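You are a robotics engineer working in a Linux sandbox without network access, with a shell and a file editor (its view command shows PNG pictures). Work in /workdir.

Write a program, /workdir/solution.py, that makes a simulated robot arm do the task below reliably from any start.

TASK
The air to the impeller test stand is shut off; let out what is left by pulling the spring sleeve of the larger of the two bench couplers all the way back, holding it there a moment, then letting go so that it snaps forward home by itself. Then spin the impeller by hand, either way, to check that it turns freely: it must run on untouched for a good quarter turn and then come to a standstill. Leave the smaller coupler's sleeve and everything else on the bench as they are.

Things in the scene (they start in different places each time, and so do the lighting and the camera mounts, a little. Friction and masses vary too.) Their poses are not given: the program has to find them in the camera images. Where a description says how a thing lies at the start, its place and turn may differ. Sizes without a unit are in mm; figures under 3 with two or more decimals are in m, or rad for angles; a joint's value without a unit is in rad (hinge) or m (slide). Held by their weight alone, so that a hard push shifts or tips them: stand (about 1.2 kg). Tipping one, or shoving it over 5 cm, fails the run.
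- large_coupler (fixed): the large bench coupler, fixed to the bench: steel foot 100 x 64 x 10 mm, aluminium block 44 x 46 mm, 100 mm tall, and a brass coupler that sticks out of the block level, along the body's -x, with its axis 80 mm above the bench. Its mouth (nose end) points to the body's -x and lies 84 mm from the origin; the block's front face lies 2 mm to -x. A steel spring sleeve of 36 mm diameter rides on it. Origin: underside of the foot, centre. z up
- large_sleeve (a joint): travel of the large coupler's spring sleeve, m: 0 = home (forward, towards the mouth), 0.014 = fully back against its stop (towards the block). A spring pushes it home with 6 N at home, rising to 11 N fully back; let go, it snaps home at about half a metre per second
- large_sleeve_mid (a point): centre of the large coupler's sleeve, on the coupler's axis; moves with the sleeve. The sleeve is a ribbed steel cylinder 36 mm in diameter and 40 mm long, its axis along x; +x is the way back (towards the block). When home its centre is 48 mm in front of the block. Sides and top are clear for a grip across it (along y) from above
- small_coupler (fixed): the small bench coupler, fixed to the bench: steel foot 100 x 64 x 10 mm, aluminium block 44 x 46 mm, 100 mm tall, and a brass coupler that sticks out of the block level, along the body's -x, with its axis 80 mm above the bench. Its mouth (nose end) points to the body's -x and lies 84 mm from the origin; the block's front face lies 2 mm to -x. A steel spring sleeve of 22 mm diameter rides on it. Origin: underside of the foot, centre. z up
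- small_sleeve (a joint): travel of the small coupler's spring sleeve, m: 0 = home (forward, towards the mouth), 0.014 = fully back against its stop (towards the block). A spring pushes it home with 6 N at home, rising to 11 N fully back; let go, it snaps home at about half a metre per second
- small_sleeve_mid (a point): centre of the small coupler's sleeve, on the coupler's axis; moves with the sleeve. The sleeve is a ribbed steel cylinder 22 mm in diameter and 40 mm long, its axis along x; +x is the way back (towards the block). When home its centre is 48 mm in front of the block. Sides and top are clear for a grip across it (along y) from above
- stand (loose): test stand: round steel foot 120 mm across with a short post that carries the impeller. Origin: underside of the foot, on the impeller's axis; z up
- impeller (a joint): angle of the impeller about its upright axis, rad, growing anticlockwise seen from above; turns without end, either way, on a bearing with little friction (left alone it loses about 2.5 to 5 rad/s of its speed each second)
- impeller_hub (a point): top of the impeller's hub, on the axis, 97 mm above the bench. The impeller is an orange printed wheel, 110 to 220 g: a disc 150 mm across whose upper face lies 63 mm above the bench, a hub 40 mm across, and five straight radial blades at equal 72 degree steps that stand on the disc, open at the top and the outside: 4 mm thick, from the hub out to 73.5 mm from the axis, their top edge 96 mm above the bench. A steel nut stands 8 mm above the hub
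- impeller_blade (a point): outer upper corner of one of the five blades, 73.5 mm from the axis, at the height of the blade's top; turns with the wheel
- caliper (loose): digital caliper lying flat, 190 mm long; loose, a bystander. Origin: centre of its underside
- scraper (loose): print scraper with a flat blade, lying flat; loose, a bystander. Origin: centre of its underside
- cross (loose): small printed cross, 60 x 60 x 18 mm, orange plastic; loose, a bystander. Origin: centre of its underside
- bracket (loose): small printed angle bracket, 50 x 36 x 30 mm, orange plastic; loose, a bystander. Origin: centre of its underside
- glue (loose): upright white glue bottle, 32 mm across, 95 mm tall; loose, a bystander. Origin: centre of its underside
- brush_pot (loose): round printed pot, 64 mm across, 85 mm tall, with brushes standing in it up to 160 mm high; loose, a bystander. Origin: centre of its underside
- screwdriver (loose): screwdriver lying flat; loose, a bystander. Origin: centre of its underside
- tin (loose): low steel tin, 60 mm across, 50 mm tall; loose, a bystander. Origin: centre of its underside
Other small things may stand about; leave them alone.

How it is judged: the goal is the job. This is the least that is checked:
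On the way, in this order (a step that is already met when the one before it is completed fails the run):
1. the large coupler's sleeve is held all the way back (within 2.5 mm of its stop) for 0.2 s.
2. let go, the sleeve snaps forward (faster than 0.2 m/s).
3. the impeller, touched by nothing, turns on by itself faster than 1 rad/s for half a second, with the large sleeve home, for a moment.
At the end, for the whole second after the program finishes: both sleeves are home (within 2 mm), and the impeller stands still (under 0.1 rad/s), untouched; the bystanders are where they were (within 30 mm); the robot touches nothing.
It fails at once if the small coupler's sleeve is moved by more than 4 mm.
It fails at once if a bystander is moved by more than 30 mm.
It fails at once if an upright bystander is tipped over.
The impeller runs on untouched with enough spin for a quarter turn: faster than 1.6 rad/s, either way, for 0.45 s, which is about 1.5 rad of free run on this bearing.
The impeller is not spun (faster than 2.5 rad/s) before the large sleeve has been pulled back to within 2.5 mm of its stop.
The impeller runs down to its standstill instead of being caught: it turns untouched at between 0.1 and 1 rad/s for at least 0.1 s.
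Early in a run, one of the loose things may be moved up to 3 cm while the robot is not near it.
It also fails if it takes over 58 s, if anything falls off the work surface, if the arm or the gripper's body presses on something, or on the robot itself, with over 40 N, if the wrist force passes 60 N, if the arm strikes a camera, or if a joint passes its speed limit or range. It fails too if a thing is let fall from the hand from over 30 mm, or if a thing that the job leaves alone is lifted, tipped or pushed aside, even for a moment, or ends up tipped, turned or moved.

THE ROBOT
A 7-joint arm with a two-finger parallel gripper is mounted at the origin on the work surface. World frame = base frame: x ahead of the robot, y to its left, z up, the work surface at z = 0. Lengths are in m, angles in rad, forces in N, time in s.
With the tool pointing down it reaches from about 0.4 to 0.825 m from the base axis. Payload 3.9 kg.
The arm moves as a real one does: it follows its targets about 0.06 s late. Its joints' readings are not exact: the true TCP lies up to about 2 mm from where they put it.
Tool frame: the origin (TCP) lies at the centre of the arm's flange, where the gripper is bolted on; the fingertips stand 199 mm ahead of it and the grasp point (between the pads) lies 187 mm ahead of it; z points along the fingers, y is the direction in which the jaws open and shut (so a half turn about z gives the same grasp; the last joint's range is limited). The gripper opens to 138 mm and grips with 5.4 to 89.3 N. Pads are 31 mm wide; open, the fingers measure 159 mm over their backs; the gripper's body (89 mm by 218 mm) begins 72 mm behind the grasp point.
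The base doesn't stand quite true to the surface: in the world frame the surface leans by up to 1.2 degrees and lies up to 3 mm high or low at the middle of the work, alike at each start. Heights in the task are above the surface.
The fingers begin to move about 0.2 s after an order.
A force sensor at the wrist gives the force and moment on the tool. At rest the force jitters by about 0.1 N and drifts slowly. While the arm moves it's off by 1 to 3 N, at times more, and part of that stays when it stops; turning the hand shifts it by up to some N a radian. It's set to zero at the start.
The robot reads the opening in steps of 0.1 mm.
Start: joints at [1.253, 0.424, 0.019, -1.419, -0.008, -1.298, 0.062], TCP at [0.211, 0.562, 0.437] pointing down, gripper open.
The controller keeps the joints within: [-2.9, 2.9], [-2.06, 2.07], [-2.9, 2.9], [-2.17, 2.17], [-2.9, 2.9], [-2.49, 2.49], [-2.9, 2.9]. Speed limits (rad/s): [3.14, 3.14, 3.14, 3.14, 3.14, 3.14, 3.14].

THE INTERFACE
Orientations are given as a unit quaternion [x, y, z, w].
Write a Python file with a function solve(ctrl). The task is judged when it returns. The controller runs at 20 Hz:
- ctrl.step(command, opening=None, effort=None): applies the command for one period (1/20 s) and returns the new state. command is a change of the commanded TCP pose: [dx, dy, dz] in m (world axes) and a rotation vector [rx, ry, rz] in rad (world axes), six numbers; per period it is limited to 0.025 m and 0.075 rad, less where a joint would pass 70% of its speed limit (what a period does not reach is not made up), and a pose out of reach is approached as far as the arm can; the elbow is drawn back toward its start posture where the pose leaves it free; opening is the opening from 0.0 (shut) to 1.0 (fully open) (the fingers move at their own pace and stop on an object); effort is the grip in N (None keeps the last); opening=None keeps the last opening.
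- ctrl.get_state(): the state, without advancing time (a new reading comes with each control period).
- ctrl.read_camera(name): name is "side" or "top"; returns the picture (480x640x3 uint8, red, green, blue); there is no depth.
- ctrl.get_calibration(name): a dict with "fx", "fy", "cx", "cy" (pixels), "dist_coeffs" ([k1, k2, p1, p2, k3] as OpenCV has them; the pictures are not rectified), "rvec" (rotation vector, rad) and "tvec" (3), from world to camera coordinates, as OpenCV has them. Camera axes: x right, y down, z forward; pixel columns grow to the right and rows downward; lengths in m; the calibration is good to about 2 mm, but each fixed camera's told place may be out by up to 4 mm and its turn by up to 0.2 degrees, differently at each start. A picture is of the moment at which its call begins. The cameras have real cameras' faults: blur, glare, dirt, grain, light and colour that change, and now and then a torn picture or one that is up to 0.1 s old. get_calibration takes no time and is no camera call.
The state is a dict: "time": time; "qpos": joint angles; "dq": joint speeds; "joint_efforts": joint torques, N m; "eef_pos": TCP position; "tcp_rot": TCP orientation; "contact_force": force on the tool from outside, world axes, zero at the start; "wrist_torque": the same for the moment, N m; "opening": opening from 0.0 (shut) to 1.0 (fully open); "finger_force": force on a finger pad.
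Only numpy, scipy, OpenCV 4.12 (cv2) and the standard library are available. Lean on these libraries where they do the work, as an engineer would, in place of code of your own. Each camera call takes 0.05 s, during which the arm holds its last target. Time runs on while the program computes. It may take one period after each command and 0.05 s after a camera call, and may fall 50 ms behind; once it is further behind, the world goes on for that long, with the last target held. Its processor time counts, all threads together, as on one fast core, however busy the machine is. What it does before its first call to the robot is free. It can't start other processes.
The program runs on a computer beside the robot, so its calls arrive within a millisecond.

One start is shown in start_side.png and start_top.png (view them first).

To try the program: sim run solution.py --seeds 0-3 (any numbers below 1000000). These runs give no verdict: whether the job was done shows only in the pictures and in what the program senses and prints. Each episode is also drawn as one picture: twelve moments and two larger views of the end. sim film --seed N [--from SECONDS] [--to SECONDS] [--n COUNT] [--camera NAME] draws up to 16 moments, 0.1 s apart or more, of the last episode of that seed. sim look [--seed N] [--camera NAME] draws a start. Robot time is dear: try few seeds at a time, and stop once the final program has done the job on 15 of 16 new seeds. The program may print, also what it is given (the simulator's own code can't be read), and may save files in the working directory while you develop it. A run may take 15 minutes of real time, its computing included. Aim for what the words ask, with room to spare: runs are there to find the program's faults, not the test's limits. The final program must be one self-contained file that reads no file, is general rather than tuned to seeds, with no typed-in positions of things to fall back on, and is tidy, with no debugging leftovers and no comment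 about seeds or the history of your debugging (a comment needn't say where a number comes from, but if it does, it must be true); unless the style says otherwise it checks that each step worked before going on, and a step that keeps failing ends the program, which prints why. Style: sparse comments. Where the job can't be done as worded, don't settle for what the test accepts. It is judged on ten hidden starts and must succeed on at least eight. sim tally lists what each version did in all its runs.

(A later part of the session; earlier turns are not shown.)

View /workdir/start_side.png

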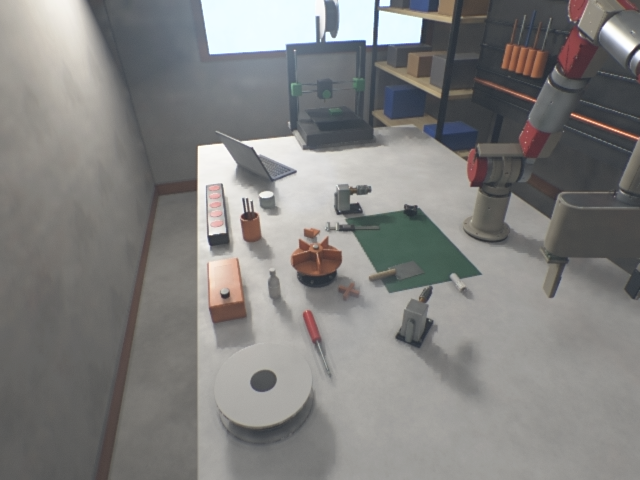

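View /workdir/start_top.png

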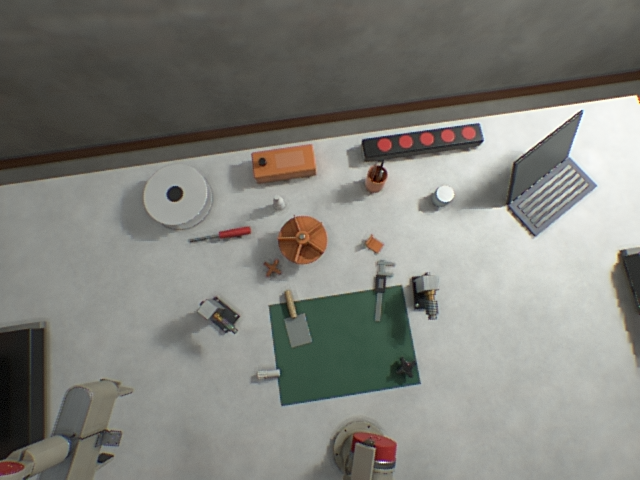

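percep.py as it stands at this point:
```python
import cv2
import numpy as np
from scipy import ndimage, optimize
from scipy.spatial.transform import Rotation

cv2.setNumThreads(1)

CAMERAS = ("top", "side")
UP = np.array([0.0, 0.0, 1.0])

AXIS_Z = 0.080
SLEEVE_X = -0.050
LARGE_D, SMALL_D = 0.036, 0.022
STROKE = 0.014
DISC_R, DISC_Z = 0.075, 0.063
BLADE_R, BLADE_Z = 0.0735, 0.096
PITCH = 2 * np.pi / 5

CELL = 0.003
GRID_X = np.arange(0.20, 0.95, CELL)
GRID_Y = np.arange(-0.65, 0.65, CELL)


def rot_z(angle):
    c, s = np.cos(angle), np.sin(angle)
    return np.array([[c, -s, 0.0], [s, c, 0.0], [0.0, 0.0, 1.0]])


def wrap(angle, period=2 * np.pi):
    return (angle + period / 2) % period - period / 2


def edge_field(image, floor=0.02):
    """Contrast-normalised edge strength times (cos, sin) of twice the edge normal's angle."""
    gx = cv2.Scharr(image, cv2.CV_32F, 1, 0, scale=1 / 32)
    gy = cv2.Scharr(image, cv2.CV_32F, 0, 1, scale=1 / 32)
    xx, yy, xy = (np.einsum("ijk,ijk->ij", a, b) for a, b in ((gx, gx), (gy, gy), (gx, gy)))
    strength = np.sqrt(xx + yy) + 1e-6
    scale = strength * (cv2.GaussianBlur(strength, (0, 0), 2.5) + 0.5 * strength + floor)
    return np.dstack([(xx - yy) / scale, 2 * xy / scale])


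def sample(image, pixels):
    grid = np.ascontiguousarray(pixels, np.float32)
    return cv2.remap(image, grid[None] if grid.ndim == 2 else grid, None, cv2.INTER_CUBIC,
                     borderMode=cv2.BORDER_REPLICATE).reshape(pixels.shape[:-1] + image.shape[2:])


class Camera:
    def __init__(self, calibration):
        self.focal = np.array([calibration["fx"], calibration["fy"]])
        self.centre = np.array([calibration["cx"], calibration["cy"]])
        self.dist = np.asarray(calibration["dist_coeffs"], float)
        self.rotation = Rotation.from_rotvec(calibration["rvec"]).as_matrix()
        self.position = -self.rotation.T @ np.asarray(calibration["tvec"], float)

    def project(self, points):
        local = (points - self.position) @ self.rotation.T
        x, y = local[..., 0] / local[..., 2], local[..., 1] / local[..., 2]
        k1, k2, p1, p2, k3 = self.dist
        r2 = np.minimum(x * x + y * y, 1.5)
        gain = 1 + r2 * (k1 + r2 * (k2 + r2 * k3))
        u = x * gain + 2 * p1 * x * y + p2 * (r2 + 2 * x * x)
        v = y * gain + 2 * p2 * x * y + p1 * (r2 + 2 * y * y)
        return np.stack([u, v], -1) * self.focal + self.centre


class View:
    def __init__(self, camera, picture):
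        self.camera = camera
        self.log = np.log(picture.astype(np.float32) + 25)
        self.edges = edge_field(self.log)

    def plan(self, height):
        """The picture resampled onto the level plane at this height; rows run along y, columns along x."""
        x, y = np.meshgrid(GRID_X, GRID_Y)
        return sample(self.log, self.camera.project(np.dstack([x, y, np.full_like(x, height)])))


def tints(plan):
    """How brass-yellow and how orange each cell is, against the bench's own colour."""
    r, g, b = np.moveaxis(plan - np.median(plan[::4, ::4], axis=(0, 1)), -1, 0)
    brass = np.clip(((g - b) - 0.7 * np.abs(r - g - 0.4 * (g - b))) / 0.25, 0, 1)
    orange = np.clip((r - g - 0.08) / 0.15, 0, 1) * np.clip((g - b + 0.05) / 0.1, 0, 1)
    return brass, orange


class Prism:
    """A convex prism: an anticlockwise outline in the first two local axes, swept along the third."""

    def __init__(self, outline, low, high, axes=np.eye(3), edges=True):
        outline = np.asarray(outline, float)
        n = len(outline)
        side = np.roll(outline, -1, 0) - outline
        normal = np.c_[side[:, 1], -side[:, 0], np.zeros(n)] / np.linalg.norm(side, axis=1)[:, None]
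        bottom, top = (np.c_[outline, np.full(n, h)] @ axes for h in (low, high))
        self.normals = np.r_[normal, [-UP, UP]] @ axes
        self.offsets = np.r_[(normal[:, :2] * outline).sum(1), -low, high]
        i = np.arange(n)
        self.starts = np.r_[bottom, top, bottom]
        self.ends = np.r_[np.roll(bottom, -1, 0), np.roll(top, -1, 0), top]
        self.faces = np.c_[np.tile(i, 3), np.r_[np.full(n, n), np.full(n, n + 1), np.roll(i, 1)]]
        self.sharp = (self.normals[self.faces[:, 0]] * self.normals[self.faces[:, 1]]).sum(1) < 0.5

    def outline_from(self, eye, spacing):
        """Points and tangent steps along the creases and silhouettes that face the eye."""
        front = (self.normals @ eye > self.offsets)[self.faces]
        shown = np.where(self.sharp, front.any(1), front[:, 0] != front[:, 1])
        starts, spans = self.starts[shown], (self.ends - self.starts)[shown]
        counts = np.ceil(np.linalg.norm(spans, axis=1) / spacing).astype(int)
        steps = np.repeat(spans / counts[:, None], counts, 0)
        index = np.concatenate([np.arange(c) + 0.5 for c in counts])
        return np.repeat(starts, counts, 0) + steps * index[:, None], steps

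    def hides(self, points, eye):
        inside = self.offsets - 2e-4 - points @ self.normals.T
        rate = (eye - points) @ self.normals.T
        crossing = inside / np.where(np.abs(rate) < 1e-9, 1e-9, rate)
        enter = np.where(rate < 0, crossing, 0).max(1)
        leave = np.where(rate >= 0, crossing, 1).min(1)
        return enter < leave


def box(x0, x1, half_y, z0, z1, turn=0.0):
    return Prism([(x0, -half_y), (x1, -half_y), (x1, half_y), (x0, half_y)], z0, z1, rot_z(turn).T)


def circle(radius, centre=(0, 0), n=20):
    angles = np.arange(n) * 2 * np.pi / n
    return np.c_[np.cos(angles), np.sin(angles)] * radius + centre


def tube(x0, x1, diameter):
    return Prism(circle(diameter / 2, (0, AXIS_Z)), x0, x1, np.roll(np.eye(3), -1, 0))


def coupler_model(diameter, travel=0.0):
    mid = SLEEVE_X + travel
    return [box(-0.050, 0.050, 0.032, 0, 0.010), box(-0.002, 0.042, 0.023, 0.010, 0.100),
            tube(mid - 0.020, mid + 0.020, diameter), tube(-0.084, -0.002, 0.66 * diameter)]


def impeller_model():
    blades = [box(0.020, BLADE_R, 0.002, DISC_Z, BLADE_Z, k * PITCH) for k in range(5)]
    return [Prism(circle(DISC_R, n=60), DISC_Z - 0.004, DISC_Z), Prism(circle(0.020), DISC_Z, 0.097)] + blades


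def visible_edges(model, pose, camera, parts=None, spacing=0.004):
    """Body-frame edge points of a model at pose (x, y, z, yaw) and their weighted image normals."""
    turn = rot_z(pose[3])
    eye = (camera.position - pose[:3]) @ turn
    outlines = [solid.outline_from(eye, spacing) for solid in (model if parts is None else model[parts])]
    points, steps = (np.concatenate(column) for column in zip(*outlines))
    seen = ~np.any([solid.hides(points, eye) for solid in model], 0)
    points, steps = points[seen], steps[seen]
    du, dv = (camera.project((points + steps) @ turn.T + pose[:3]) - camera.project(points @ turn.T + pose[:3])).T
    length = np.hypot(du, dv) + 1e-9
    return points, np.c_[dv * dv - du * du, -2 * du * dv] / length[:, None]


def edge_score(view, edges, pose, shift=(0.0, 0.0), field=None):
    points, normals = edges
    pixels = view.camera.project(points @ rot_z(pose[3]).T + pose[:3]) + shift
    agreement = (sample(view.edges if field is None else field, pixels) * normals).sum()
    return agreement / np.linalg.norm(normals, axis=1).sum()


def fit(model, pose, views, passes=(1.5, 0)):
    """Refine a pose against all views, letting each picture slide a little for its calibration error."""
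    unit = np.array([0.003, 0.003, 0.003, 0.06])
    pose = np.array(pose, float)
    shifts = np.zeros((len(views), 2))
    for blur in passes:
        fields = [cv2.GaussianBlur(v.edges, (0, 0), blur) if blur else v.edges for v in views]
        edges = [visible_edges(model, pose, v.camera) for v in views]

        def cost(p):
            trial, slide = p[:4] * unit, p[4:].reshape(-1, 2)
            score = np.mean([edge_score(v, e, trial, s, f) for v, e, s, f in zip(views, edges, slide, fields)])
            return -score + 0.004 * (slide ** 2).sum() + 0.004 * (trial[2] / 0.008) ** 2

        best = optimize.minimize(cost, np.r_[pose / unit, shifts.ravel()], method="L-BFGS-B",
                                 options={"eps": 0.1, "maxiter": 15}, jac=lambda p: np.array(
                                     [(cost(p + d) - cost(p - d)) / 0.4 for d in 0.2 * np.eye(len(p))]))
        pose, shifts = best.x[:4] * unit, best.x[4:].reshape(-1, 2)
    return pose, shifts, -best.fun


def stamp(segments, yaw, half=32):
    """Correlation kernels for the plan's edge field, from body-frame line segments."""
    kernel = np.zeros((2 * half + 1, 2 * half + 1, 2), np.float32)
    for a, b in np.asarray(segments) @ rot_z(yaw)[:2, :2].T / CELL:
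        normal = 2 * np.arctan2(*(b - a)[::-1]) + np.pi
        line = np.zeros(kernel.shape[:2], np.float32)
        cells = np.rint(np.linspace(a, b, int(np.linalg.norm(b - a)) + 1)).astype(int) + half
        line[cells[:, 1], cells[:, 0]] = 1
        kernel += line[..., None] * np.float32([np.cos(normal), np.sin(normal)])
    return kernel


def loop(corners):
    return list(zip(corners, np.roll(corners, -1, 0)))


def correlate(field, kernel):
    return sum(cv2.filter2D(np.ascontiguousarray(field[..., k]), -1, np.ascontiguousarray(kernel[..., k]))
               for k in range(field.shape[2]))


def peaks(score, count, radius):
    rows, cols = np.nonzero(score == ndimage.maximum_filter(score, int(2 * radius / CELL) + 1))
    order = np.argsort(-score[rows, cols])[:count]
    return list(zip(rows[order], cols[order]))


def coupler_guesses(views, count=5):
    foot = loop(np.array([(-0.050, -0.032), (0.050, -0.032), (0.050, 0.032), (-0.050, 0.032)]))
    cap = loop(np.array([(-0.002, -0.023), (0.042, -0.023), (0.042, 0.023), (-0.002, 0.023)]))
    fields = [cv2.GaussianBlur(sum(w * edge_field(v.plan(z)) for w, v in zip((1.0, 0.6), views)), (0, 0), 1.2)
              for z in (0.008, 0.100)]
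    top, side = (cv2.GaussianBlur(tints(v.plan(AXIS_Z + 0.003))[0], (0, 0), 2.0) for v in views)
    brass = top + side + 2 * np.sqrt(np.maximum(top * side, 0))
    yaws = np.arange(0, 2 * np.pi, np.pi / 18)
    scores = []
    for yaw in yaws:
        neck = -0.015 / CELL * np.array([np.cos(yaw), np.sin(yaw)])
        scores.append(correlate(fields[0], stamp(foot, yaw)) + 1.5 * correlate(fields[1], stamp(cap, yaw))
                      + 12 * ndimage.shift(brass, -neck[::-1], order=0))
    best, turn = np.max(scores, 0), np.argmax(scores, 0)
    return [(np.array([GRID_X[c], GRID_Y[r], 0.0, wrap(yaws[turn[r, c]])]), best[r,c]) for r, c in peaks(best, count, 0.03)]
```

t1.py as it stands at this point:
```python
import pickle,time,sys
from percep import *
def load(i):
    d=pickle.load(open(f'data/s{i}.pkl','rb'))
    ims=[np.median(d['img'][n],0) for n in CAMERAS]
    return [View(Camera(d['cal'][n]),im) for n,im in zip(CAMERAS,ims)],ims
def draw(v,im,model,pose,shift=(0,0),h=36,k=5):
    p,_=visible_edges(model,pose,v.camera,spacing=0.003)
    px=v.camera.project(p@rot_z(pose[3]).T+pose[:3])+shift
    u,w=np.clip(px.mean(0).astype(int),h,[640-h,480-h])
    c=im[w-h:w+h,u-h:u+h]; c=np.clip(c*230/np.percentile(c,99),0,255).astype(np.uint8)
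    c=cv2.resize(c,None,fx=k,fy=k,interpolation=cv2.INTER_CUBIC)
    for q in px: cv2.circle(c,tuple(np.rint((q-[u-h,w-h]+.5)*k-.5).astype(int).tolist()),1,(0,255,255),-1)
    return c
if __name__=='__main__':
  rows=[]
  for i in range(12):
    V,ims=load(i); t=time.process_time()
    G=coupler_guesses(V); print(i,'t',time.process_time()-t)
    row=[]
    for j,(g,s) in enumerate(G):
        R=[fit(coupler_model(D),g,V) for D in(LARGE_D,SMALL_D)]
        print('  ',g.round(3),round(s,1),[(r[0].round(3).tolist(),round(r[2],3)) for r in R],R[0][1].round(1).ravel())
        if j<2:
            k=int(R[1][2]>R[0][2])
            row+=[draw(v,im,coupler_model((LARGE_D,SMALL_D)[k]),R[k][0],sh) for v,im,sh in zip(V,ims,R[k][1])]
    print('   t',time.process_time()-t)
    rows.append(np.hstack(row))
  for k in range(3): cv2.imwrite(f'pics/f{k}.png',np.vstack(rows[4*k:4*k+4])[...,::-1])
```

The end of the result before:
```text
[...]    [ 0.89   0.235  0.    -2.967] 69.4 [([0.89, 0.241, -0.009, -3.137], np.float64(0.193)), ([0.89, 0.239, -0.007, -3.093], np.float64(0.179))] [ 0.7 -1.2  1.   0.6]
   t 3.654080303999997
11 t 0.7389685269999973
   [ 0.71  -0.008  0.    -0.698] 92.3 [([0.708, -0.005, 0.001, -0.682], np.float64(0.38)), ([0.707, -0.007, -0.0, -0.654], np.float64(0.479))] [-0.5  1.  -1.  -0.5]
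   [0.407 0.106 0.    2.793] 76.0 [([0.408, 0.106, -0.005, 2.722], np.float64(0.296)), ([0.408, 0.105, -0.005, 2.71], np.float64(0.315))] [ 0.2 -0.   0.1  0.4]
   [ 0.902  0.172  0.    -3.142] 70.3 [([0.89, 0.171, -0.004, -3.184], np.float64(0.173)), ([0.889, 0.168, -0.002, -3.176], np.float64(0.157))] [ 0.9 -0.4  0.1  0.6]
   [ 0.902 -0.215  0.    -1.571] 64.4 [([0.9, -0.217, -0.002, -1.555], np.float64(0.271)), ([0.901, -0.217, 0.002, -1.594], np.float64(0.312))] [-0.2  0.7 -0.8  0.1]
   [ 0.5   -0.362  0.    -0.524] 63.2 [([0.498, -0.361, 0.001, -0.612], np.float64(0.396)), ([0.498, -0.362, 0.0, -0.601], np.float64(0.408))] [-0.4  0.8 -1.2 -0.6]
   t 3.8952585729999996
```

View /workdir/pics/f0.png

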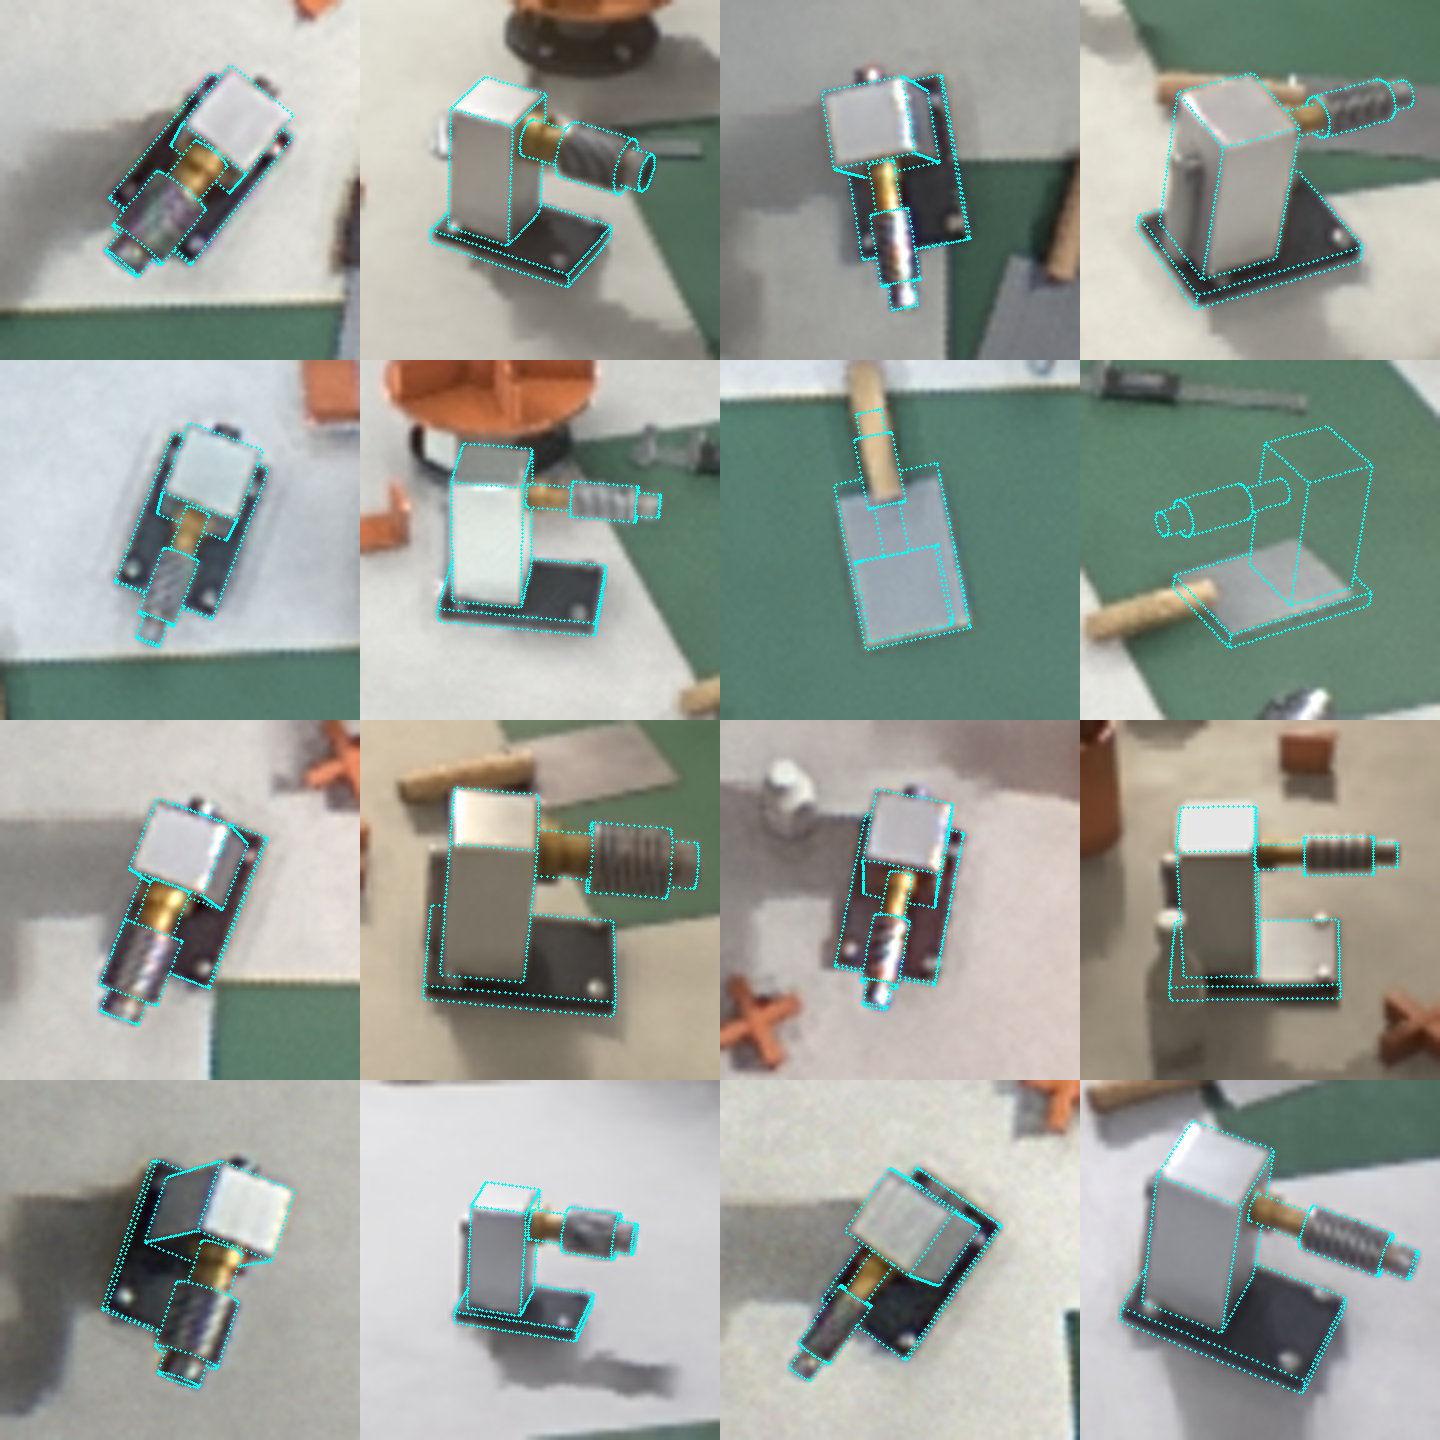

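```bash
cd /workdir; python3 - <<'E'
s=open('percep.py').read()
a=s.index('def edge_score'); b=s.index('def stamp')
s=s[:a]+'''def place(points, poses):
    """Body-frame points in the world, for each of a stack of poses."""
    poses = np.atleast_2d(poses)
    turns = Rotation.from_rotvec(poses[:, 3:] * UP).as_matrix()
    return points @ turns.transpose(0, 2, 1) + poses[:, None, :3]


def agreement(field, pixels, normals):
    return (sample(field, pixels) * normals).sum((-2, -1)) / np.linalg.norm(normals, axis=-1).sum(-1)


Fit = namedtuple("Fit", "pose shifts score")


def fit(model, pose, views, passes=("soft", "edges", "edges")):
    """Refine a pose against the views, letting each picture slide a little for its calibration error."""
    unit = np.array([0.003, 0.003, 0.003, 0.06])
    p = np.r_[pose / unit, np.zeros(2 * len(views))]
    probes = 0.2 * np.r_[np.zeros((1, len(p))), np.eye(len(p)), -np.eye(len(p))]
    for field in passes:
        edges = [visible_edges(model, p[:4] * unit, v.camera) for v in views]

        def cost_and_slope(p):
            trials = p + probes
            poses, slides = trials[:, :4] * unit, trials[:, 4:]
            cost = 0.004 * ((slides ** 2).sum(1) + (poses[:, 2] / 0.008) ** 2)
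            for k, (view, (points, normals)) in enumerate(zip(views, edges)):
                pixels = view.camera.project(place(points, poses)) + slides[:, None, 2 * k:2 * k + 2]
                cost -= agreement(getattr(view, field), pixels, normals) / len(views)
            ahead, behind = cost[1:].reshape(2, -1)
            return cost[0], (ahead - behind) / 0.4

        best = optimize.minimize(cost_and_slope, p, jac=True, method="L-BFGS-B", options={"maxfun": 12})
        p = best.x
    return Fit(p[:4] * unit, p[4:].reshape(-1, 2), -best.fun)


'''+s[b:]
s=s.replace('import cv2\n','from collections import namedtuple\nfrom itertools import permutations\n\nimport cv2\n',1)
s=s.replace('''        self.edges = edge_field(self.log)
''','''        self.edges = edge_field(self.log)
        self.soft = cv2.GaussianBlur(self.edges, (0, 0), 1.5)
''')
a=s.index('def coupler_guesses')
s=s[:a]+'''def coupler_guesses(views, count):
    foot = loop(np.array([(-0.050, -0.032), (0.050, -0.032), (0.050, 0.032), (-0.050, 0.032)]))
    cap = loop(np.array([(-0.002, -0.023), (0.042, -0.023), (0.042, 0.023), (-0.002, 0.023)]))
    fields = [cv2.GaussianBlur(sum(w * edge_field(v.plan(z)) for w, v in zip((1.0, 0.6), views)), (0, 0), 1.2)
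              for z in (0.008, 0.100)]
    top, side = (cv2.GaussianBlur(tints(v.plan(AXIS_Z + 0.003))[0], (0, 0), 2.0) for v in views)
    brass = top + side + 4 * np.sqrt(top * side)
    yaws = np.arange(0, 2 * np.pi, np.pi / 18)
    scores = []
    for yaw in yaws:
        to_neck = 0.015 / CELL * np.array([np.sin(yaw), np.cos(yaw)])
        scores.append(correlate(fields[0], stamp(foot, yaw)) + 1.5 * correlate(fields[1], stamp(cap, yaw))
                      + 10 * ndimage.shift(brass, to_neck, order=0))
    best, turn = np.max(scores, 0), np.argmax(scores, 0)
    return [np.array([GRID_X[c], GRID_Y[r], 0.0, wrap(yaws[turn[r, c]])]) for r, c in peaks(best, count, 0.03)]


def find_couplers(views):
    """Fits of the large and the small coupler, or None."""
    large, small = coupler_model(LARGE_D), coupler_model(SMALL_D)
    middling = coupler_model((LARGE_D + SMALL_D) / 2)
    rough = sorted((fit(middling, guess, views, ("soft", "edges")) for guess in coupler_guesses(views, 12)),
                   key=lambda f: -f.score)
    print('   rough',[(f.pose[:2].round(2).tolist(),round(float(f.score),2)) for f in rough[:5]])
    fits = [(fit(large, f.pose, views), fit(small, f.pose, views)) for f in rough[:4]]
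    pairs = [(a[0], b[1]) for a, b in permutations(fits, 2) if np.linalg.norm(a[0].pose[:2] - b[1].pose[:2]) > 0.08]
    print('   pairs',sorted([round(float(a.score+b.score),2) for a,b in pairs])[::-1][:4])
    pair = max(pairs, key=lambda p: p[0].score + p[1].score, default=None)
    return pair if pair and min(f.score for f in pair) > 0.3 else None


def find_impeller(views):
    """Fit of the impeller, its yaw being that of a blade, or None."""
    plan = views[0].plan(DISC_Z)
    orange = tints(plan)[1]
    radius = np.hypot(*np.mgrid[-32:33, -32:33]) * CELL
    disc, ring = radius < DISC_R, (radius > DISC_R + CELL) & (radius < DISC_R + 5 * CELL)
    filled = cv2.filter2D(orange, -1, disc / disc.sum() - ring / ring.sum())
    rim = correlate(cv2.GaussianBlur(edge_field(plan), (0, 0), 1.0), stamp(loop(circle(DISC_R, n=40)), 0.0))
    model = impeller_model()
    fits = []
    for r, c in peaks(filled + rim / 150, 2, 0.06):
        wheel = fit(model[:2], np.array([GRID_X[c], GRID_Y[r], 0.0, 0.0]), views)
        gauges = [BladeGauge(v.camera, wheel.pose, shift, 18) for v, shift in zip(views, wheel.shifts)]
        blade = gauges[0].angles[np.argmax(sum(g.scores(v.edges) for g, v in zip(gauges, views)))]
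        fits.append(fit(model, np.r_[wheel.pose[:3], blade], views, ("edges", "edges")))
        print('   imp',filled[r,c].round(2),(rim[r,c]/150).round(2),wheel.pose.round(3),fits[-1].pose.round(3),round(fits[-1].score,2),[ (g.angles[np.argmax(g.scores(v.edges))].round(2).item(),g.scores(v.edges).max().round(2).item(),np.median(g.scores(v.edges)).round(2).item()) for g, v in zip(gauges, views)])
    best = max(fits, key=lambda f: f.score)
    return best if best.score > 0.25 else None


class BladeGauge:
    """Scores a picture against the blades' outlines at each angle within one pitch."""

    def __init__(self, camera, pose, shift, count):
        model = impeller_model()
        self.angles = np.arange(count) * PITCH / count
        self.outlines = []
        for angle in self.angles:
            turned = np.r_[pose[:3], angle]
            points, normals = visible_edges(model, turned, camera, slice(2, None))
            self.outlines.append((camera.project(place(points, turned)[0]) + shift, normals))

    def scores(self, field):
        return np.array([agreement(field, pixels, normals) for pixels, normals in self.outlines])
'''
s=s.replace('GRID_X = np.arange(0.20, 0.95, CELL)','GRID_X = np.arange(0.20, 0.92, CELL)')
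open('percep.py','w').write(s)
s=open('t1.py').read()
s=s[:s.index("if __name__")]+'''if __name__=='__main__':
  rows=[]
  for i in range(12):
    V,ims=load(i); t=time.process_time()
    L,S=find_couplers(V); t1=time.process_time()
    I=find_impeller(V); t2=time.process_time()
    print(i,L.pose.round(3),S.pose.round(3),I.pose.round(3),'t %.2f %.2f'%(t1-t,t2-t1))
    row=[]
    for f,m in((L,coupler_model(LARGE_D)),(I,impeller_model())):
        row+=[draw(v,im,m,f.pose,sh) for v,im,sh in zip(V,ims,f.shifts)]
    rows.append(np.hstack(row))
  for k in range(3): cv2.imwrite(f'pics/f{k}.png',np.vstack(rows[4*k:4*k+4])[...,::-1])
'''
open('t1.py','w').write(s)
E
OMP_NUM_THREADS=1 python3 t1.py
```

View /workdir/pics/f2.png

```text
   rough [([0.54, -0.08], 0.49), ([0.45, 0.24], 0.41), ([0.74, -0.23], 0.27), ([0.87, 0.03], 0.25), ([0.35, 0.15], 0.24)]
   pairs [0.96, 0.86, 0.77, 0.75]
   imp 0.95 0.66 [ 0.426 -0.334  0.001  0.009] [ 0.426 -0.334  0.001  0.845] 0.6 [(0.84, 0.46, 0.02), (0.84, 0.58, 0.08)]
   imp 0.4 0.28 [ 0.883  0.055  0.001 -0.208] [0.888 0.053 0.001 0.077] 0.05 [(0.98, -0.13, -0.16), (0.21, 0.05, 0.01)]
0 [ 0.535 -0.082  0.001 -0.711] [ 0.449  0.238 -0.     0.175] [ 0.426 -0.334  0.001  0.845] t 1.74 0.32
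   rough [([0.53, -0.03], 0.53), ([0.47, 0.33], 0.42), ([0.35, 0.09], 0.28), ([0.9, -0.17], 0.22), ([0.42, 0.16], 0.2)]
   pairs [1.03, 0.89, 0.85, 0.79]
   imp 0.97 0.62 [ 0.503 -0.206  0.003 -0.019] [ 0.503 -0.206  0.003  0.308] 0.5 [(0.35, 0.25, 0.03), (0.28, 0.53, 0.06)]
   imp 0.37 0.21 [ 0.883  0.061 -0.007 -0.489] [ 0.882  0.061 -0.003  0.884] 0.07 [(0.07, -0.11, -0.14), (0.91, 0.08, -0.02)]
1 [0.474 0.333 0.001 0.7  ] [ 0.528 -0.028  0.003 -0.412] [ 0.503 -0.206  0.003  0.308] t 1.68 0.29
   rough [([0.5, 0.23], 0.54), ([0.67, 0.04], 0.41), ([0.77, -0.13], 0.26), ([0.41, 0.07], 0.21), ([0.9, 0.17], 0.2)]
   pairs [1.03, 0.88, 0.83, 0.79]
   imp 0.83 0.62 [ 0.576 -0.399  0.003 -0.001] [ 0.576 -0.399  0.004  1.034] 0.56 [(1.05, 0.45, 0.03), (1.05, 0.52, 0.09)]
   imp 0.46 0.32 [ 0.932 -0.486 -0.01   0.332] [ 0.93  -0.487 -0.007  0.03 ] 0.15 [(0.14, 0.19, 0.1), (0.42, 0.18, 0.09)]
2 [ 0.501  0.225 -0.002 -0.327] [ 0.67   0.038  0.    -0.168] [ 0.576 -0.399  0.004  1.034] t 1.62 0.34
   rough [([0.49, 0.3], 0.55), ([0.41, -0.39], 0.49), ([0.4, 0.11], 0.23), ([0.78, -0.12], 0.19), ([0.91, 0.25], 0.19)]
   pairs [1.11, 0.96, 0.84, 0.81]
   imp 0.98 0.7 [ 0.664  0.007 -0.003  0.026] [ 0.664  0.006 -0.003  0.694] 0.62 [(0.7, 0.51, 0.01), (0.7, 0.55, 0.05)]
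   imp 0.37 0.24 [ 0.891  0.053 -0.002 -0.322] [0.894 0.053 0.    0.454] 0.08 [(0.07, -0.07, -0.11), (0.49, 0.11, -0.01)]
3 [ 0.407 -0.394 -0.002 -0.494] [ 0.495  0.303 -0.004 -0.697] [ 0.664  0.006 -0.003  0.694] t 1.66 0.35
   rough [([0.42, 0.38], 0.55), ([0.59, -0.39], 0.46), ([0.38, 0.12], 0.3), ([0.88, 0.15], 0.24), ([0.79, -0.11], 0.21)]
   pairs [1.07, 0.94, 0.9, 0.87]
   imp 0.98 0.68 [ 0.522  0.032 -0.004  0.007] [ 0.522  0.032 -0.004  0.892] 0.59 [(0.91, 0.51, 0.01), (0.91, 0.52, 0.03)]
   imp 0.44 0.3 [ 0.914 -0.479 -0.003 -0.045] [ 0.916 -0.478 -0.005  0.121] 0.11 [(0.14, 0.18, 0.09), (0.07, 0.06, -0.01)]
4 [ 0.586 -0.388 -0.002 -0.388] [ 0.418  0.381 -0.004 -0.305] [ 0.522  0.032 -0.004  0.892] t 1.64 0.35
   rough [([0.5, 0.06], 0.49), ([0.56, -0.25], 0.48), ([0.91, -0.53], 0.2), ([0.34, 0.15], 0.18), ([0.89, 0.17], 0.17)]
   pairs [0.97, 0.89, 0.74, 0.69]
   imp 0.97 0.67 [ 0.487  0.241 -0.001 -0.053] [ 0.487  0.242 -0.001  0.976] 0.58 [(0.98, 0.47, 0.01), (0.98, 0.54, 0.04)]
   imp 0.34 0.26 [ 0.888  0.053 -0.011 -0.485] [ 0.886  0.054 -0.007  0.904] 0.07 [(0.0, -0.08, -0.12), (0.91, 0.05, -0.05)]
5 [ 0.496  0.061 -0.001 -0.448] [ 0.56  -0.246  0.001 -0.345] [ 0.487  0.242 -0.001  0.976] t 1.73 0.31
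   rough [([0.44, -0.24], 0.52), ([0.55, -0.04], 0.5), ([0.41, 0.12], 0.29), ([0.77, -0.17], 0.25), ([0.48, -0.12], 0.23)]
   pairs [1.07, 0.96, 0.83, 0.81]
   imp 0.93 0.65 [ 0.56   0.297 -0.005  0.002] [ 0.56   0.296 -0.005  0.161] 0.61 [(0.14, 0.47, 0.03), (0.14, 0.58, 0.04)]
   imp 0.31 0.27 [ 0.884  0.078 -0.003 -0.073] [0.881 0.078 0.    0.797] 0.03 [(0.77, -0.12, -0.14), (0.84, -0.04, -0.07)]
6 [ 0.552 -0.036 -0.    -0.212] [ 0.441 -0.244  0.001 -0.408] [ 0.56   0.296 -0.005  0.161] t 1.64 0.31
   rough [([0.46, 0.3], 0.51), ([0.55, -0.07], 0.48), ([0.39, 0.15], 0.27), ([0.79, -0.15], 0.26), ([0.9, 0.24], 0.21)]
   pairs [1.05, 0.92, 0.82, 0.8]
   imp 0.96 0.65 [ 0.498 -0.39   0.001  0.023] [ 0.498 -0.39   0.001  0.35 ] 0.6 [(0.35, 0.43, 0.03), (0.35, 0.58, 0.05)]
   imp 0.37 0.23 [ 0.886  0.054 -0.009 -0.027] [ 0.885  0.053 -0.008  0.866] 0.06 [(0.07, -0.11, -0.14), (0.84, 0.07, 0.0)]
7 [ 0.548 -0.068  0.001 -0.49 ] [ 0.458  0.3   -0.003  0.299] [ 0.498 -0.39   0.001  0.35 ] t 1.75 0.29
   rough [([0.43, -0.39], 0.53), ([0.5, 0.02], 0.47), ([0.79, -0.2], 0.28), ([0.38, 0.14], 0.27), ([0.69, -0.47], 0.22)]
   pairs [1.08, 0.9, 0.85, 0.84]
   imp 0.97 0.71 [0.549 0.293 0.001 0.002] [0.549 0.293 0.001 0.868] 0.63 [(0.84, 0.43, 0.03), (0.84, 0.5, 0.05)]
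   imp 0.33 0.34 [ 0.913 -0.485  0.     0.147] [ 0.914 -0.487  0.002  0.055] 0.1 [(0.0, 0.17, 0.05), (0.07, 0.07, -0.01)]
8 [ 0.431 -0.39   0.006 -0.041] [ 0.505  0.025  0.004 -0.375] [0.549 0.293 0.001 0.868] t 1.59 0.38
   rough [([0.6, -0.04], 0.53), ([0.53, 0.37], 0.46), ([0.9, -0.21], 0.32), ([0.4, 0.09], 0.25), ([0.9, 0.17], 0.18)]
   pairs [1.08, 0.94, 0.86, 0.85]
   imp 0.9 0.58 [ 0.409 -0.399 -0.003 -0.027] [ 0.408 -0.399 -0.004  0.711] 0.55 [(0.7, 0.44, 0.03), (0.7, 0.53, 0.09)]
   imp 0.35 0.27 [ 0.89   0.071 -0.003 -0.283] [ 0.89   0.071 -0.002  0.962] 0.04 [(0.07, -0.08, -0.12), (0.98, 0.07, -0.02)]
9 [ 0.599 -0.043 -0.003  0.349] [ 0.526  0.366 -0.003  0.482] [ 0.408 -0.399 -0.004  0.711] t 1.68 0.33
   rough [([0.58, 0.36], 0.49), ([0.53, 0.11], 0.48), ([0.36, 0.13], 0.24), ([0.74, -0.14], 0.24), ([0.89, 0.24], 0.22)]
   pairs [1.03, 0.9, 0.77, 0.76]
   imp 0.94 0.58 [ 0.585 -0.31  -0.002  0.019] [ 0.584 -0.31  -0.002  0.777] 0.58 [(0.77, 0.45, 0.01), (0.77, 0.58, 0.04)]
   imp 0.38 0.27 [ 0.884  0.05   0.001 -0.334] [0.885 0.048 0.001 0.339] 0.06 [(1.12, -0.13, -0.15), (0.35, 0.12, 0.02)]
10 [ 0.534  0.113 -0.003 -0.496] [ 0.583  0.36  -0.005  0.301] [ 0.584 -0.31  -0.002  0.777] t 1.80 0.36
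   rough [([0.71, -0.01], 0.42), ([0.5, -0.36], 0.41), ([0.41, 0.11], 0.3), ([0.91, -0.53], 0.19), ([0.42, 0.26], 0.17)]
   pairs [0.87, 0.79, 0.78, 0.71]
   imp 0.95 0.68 [ 0.379  0.255 -0.002 -0.018] [ 0.379  0.255 -0.002  1.217] 0.57 [(0.0, 0.39, 0.04), (1.19, 0.53, -0.0)]
   imp 0.35 0.21 [ 0.893  0.076 -0.002 -0.047] [ 0.895  0.075 -0.001  0.075] 0.05 [(1.19, -0.03, -0.07), (0.42, -0.05, -0.07)]
11 [ 0.498 -0.361  0.001 -0.613] [ 0.707 -0.006  0.    -0.653] [ 0.379  0.255 -0.002  1.217] t 1.69 0.37
```

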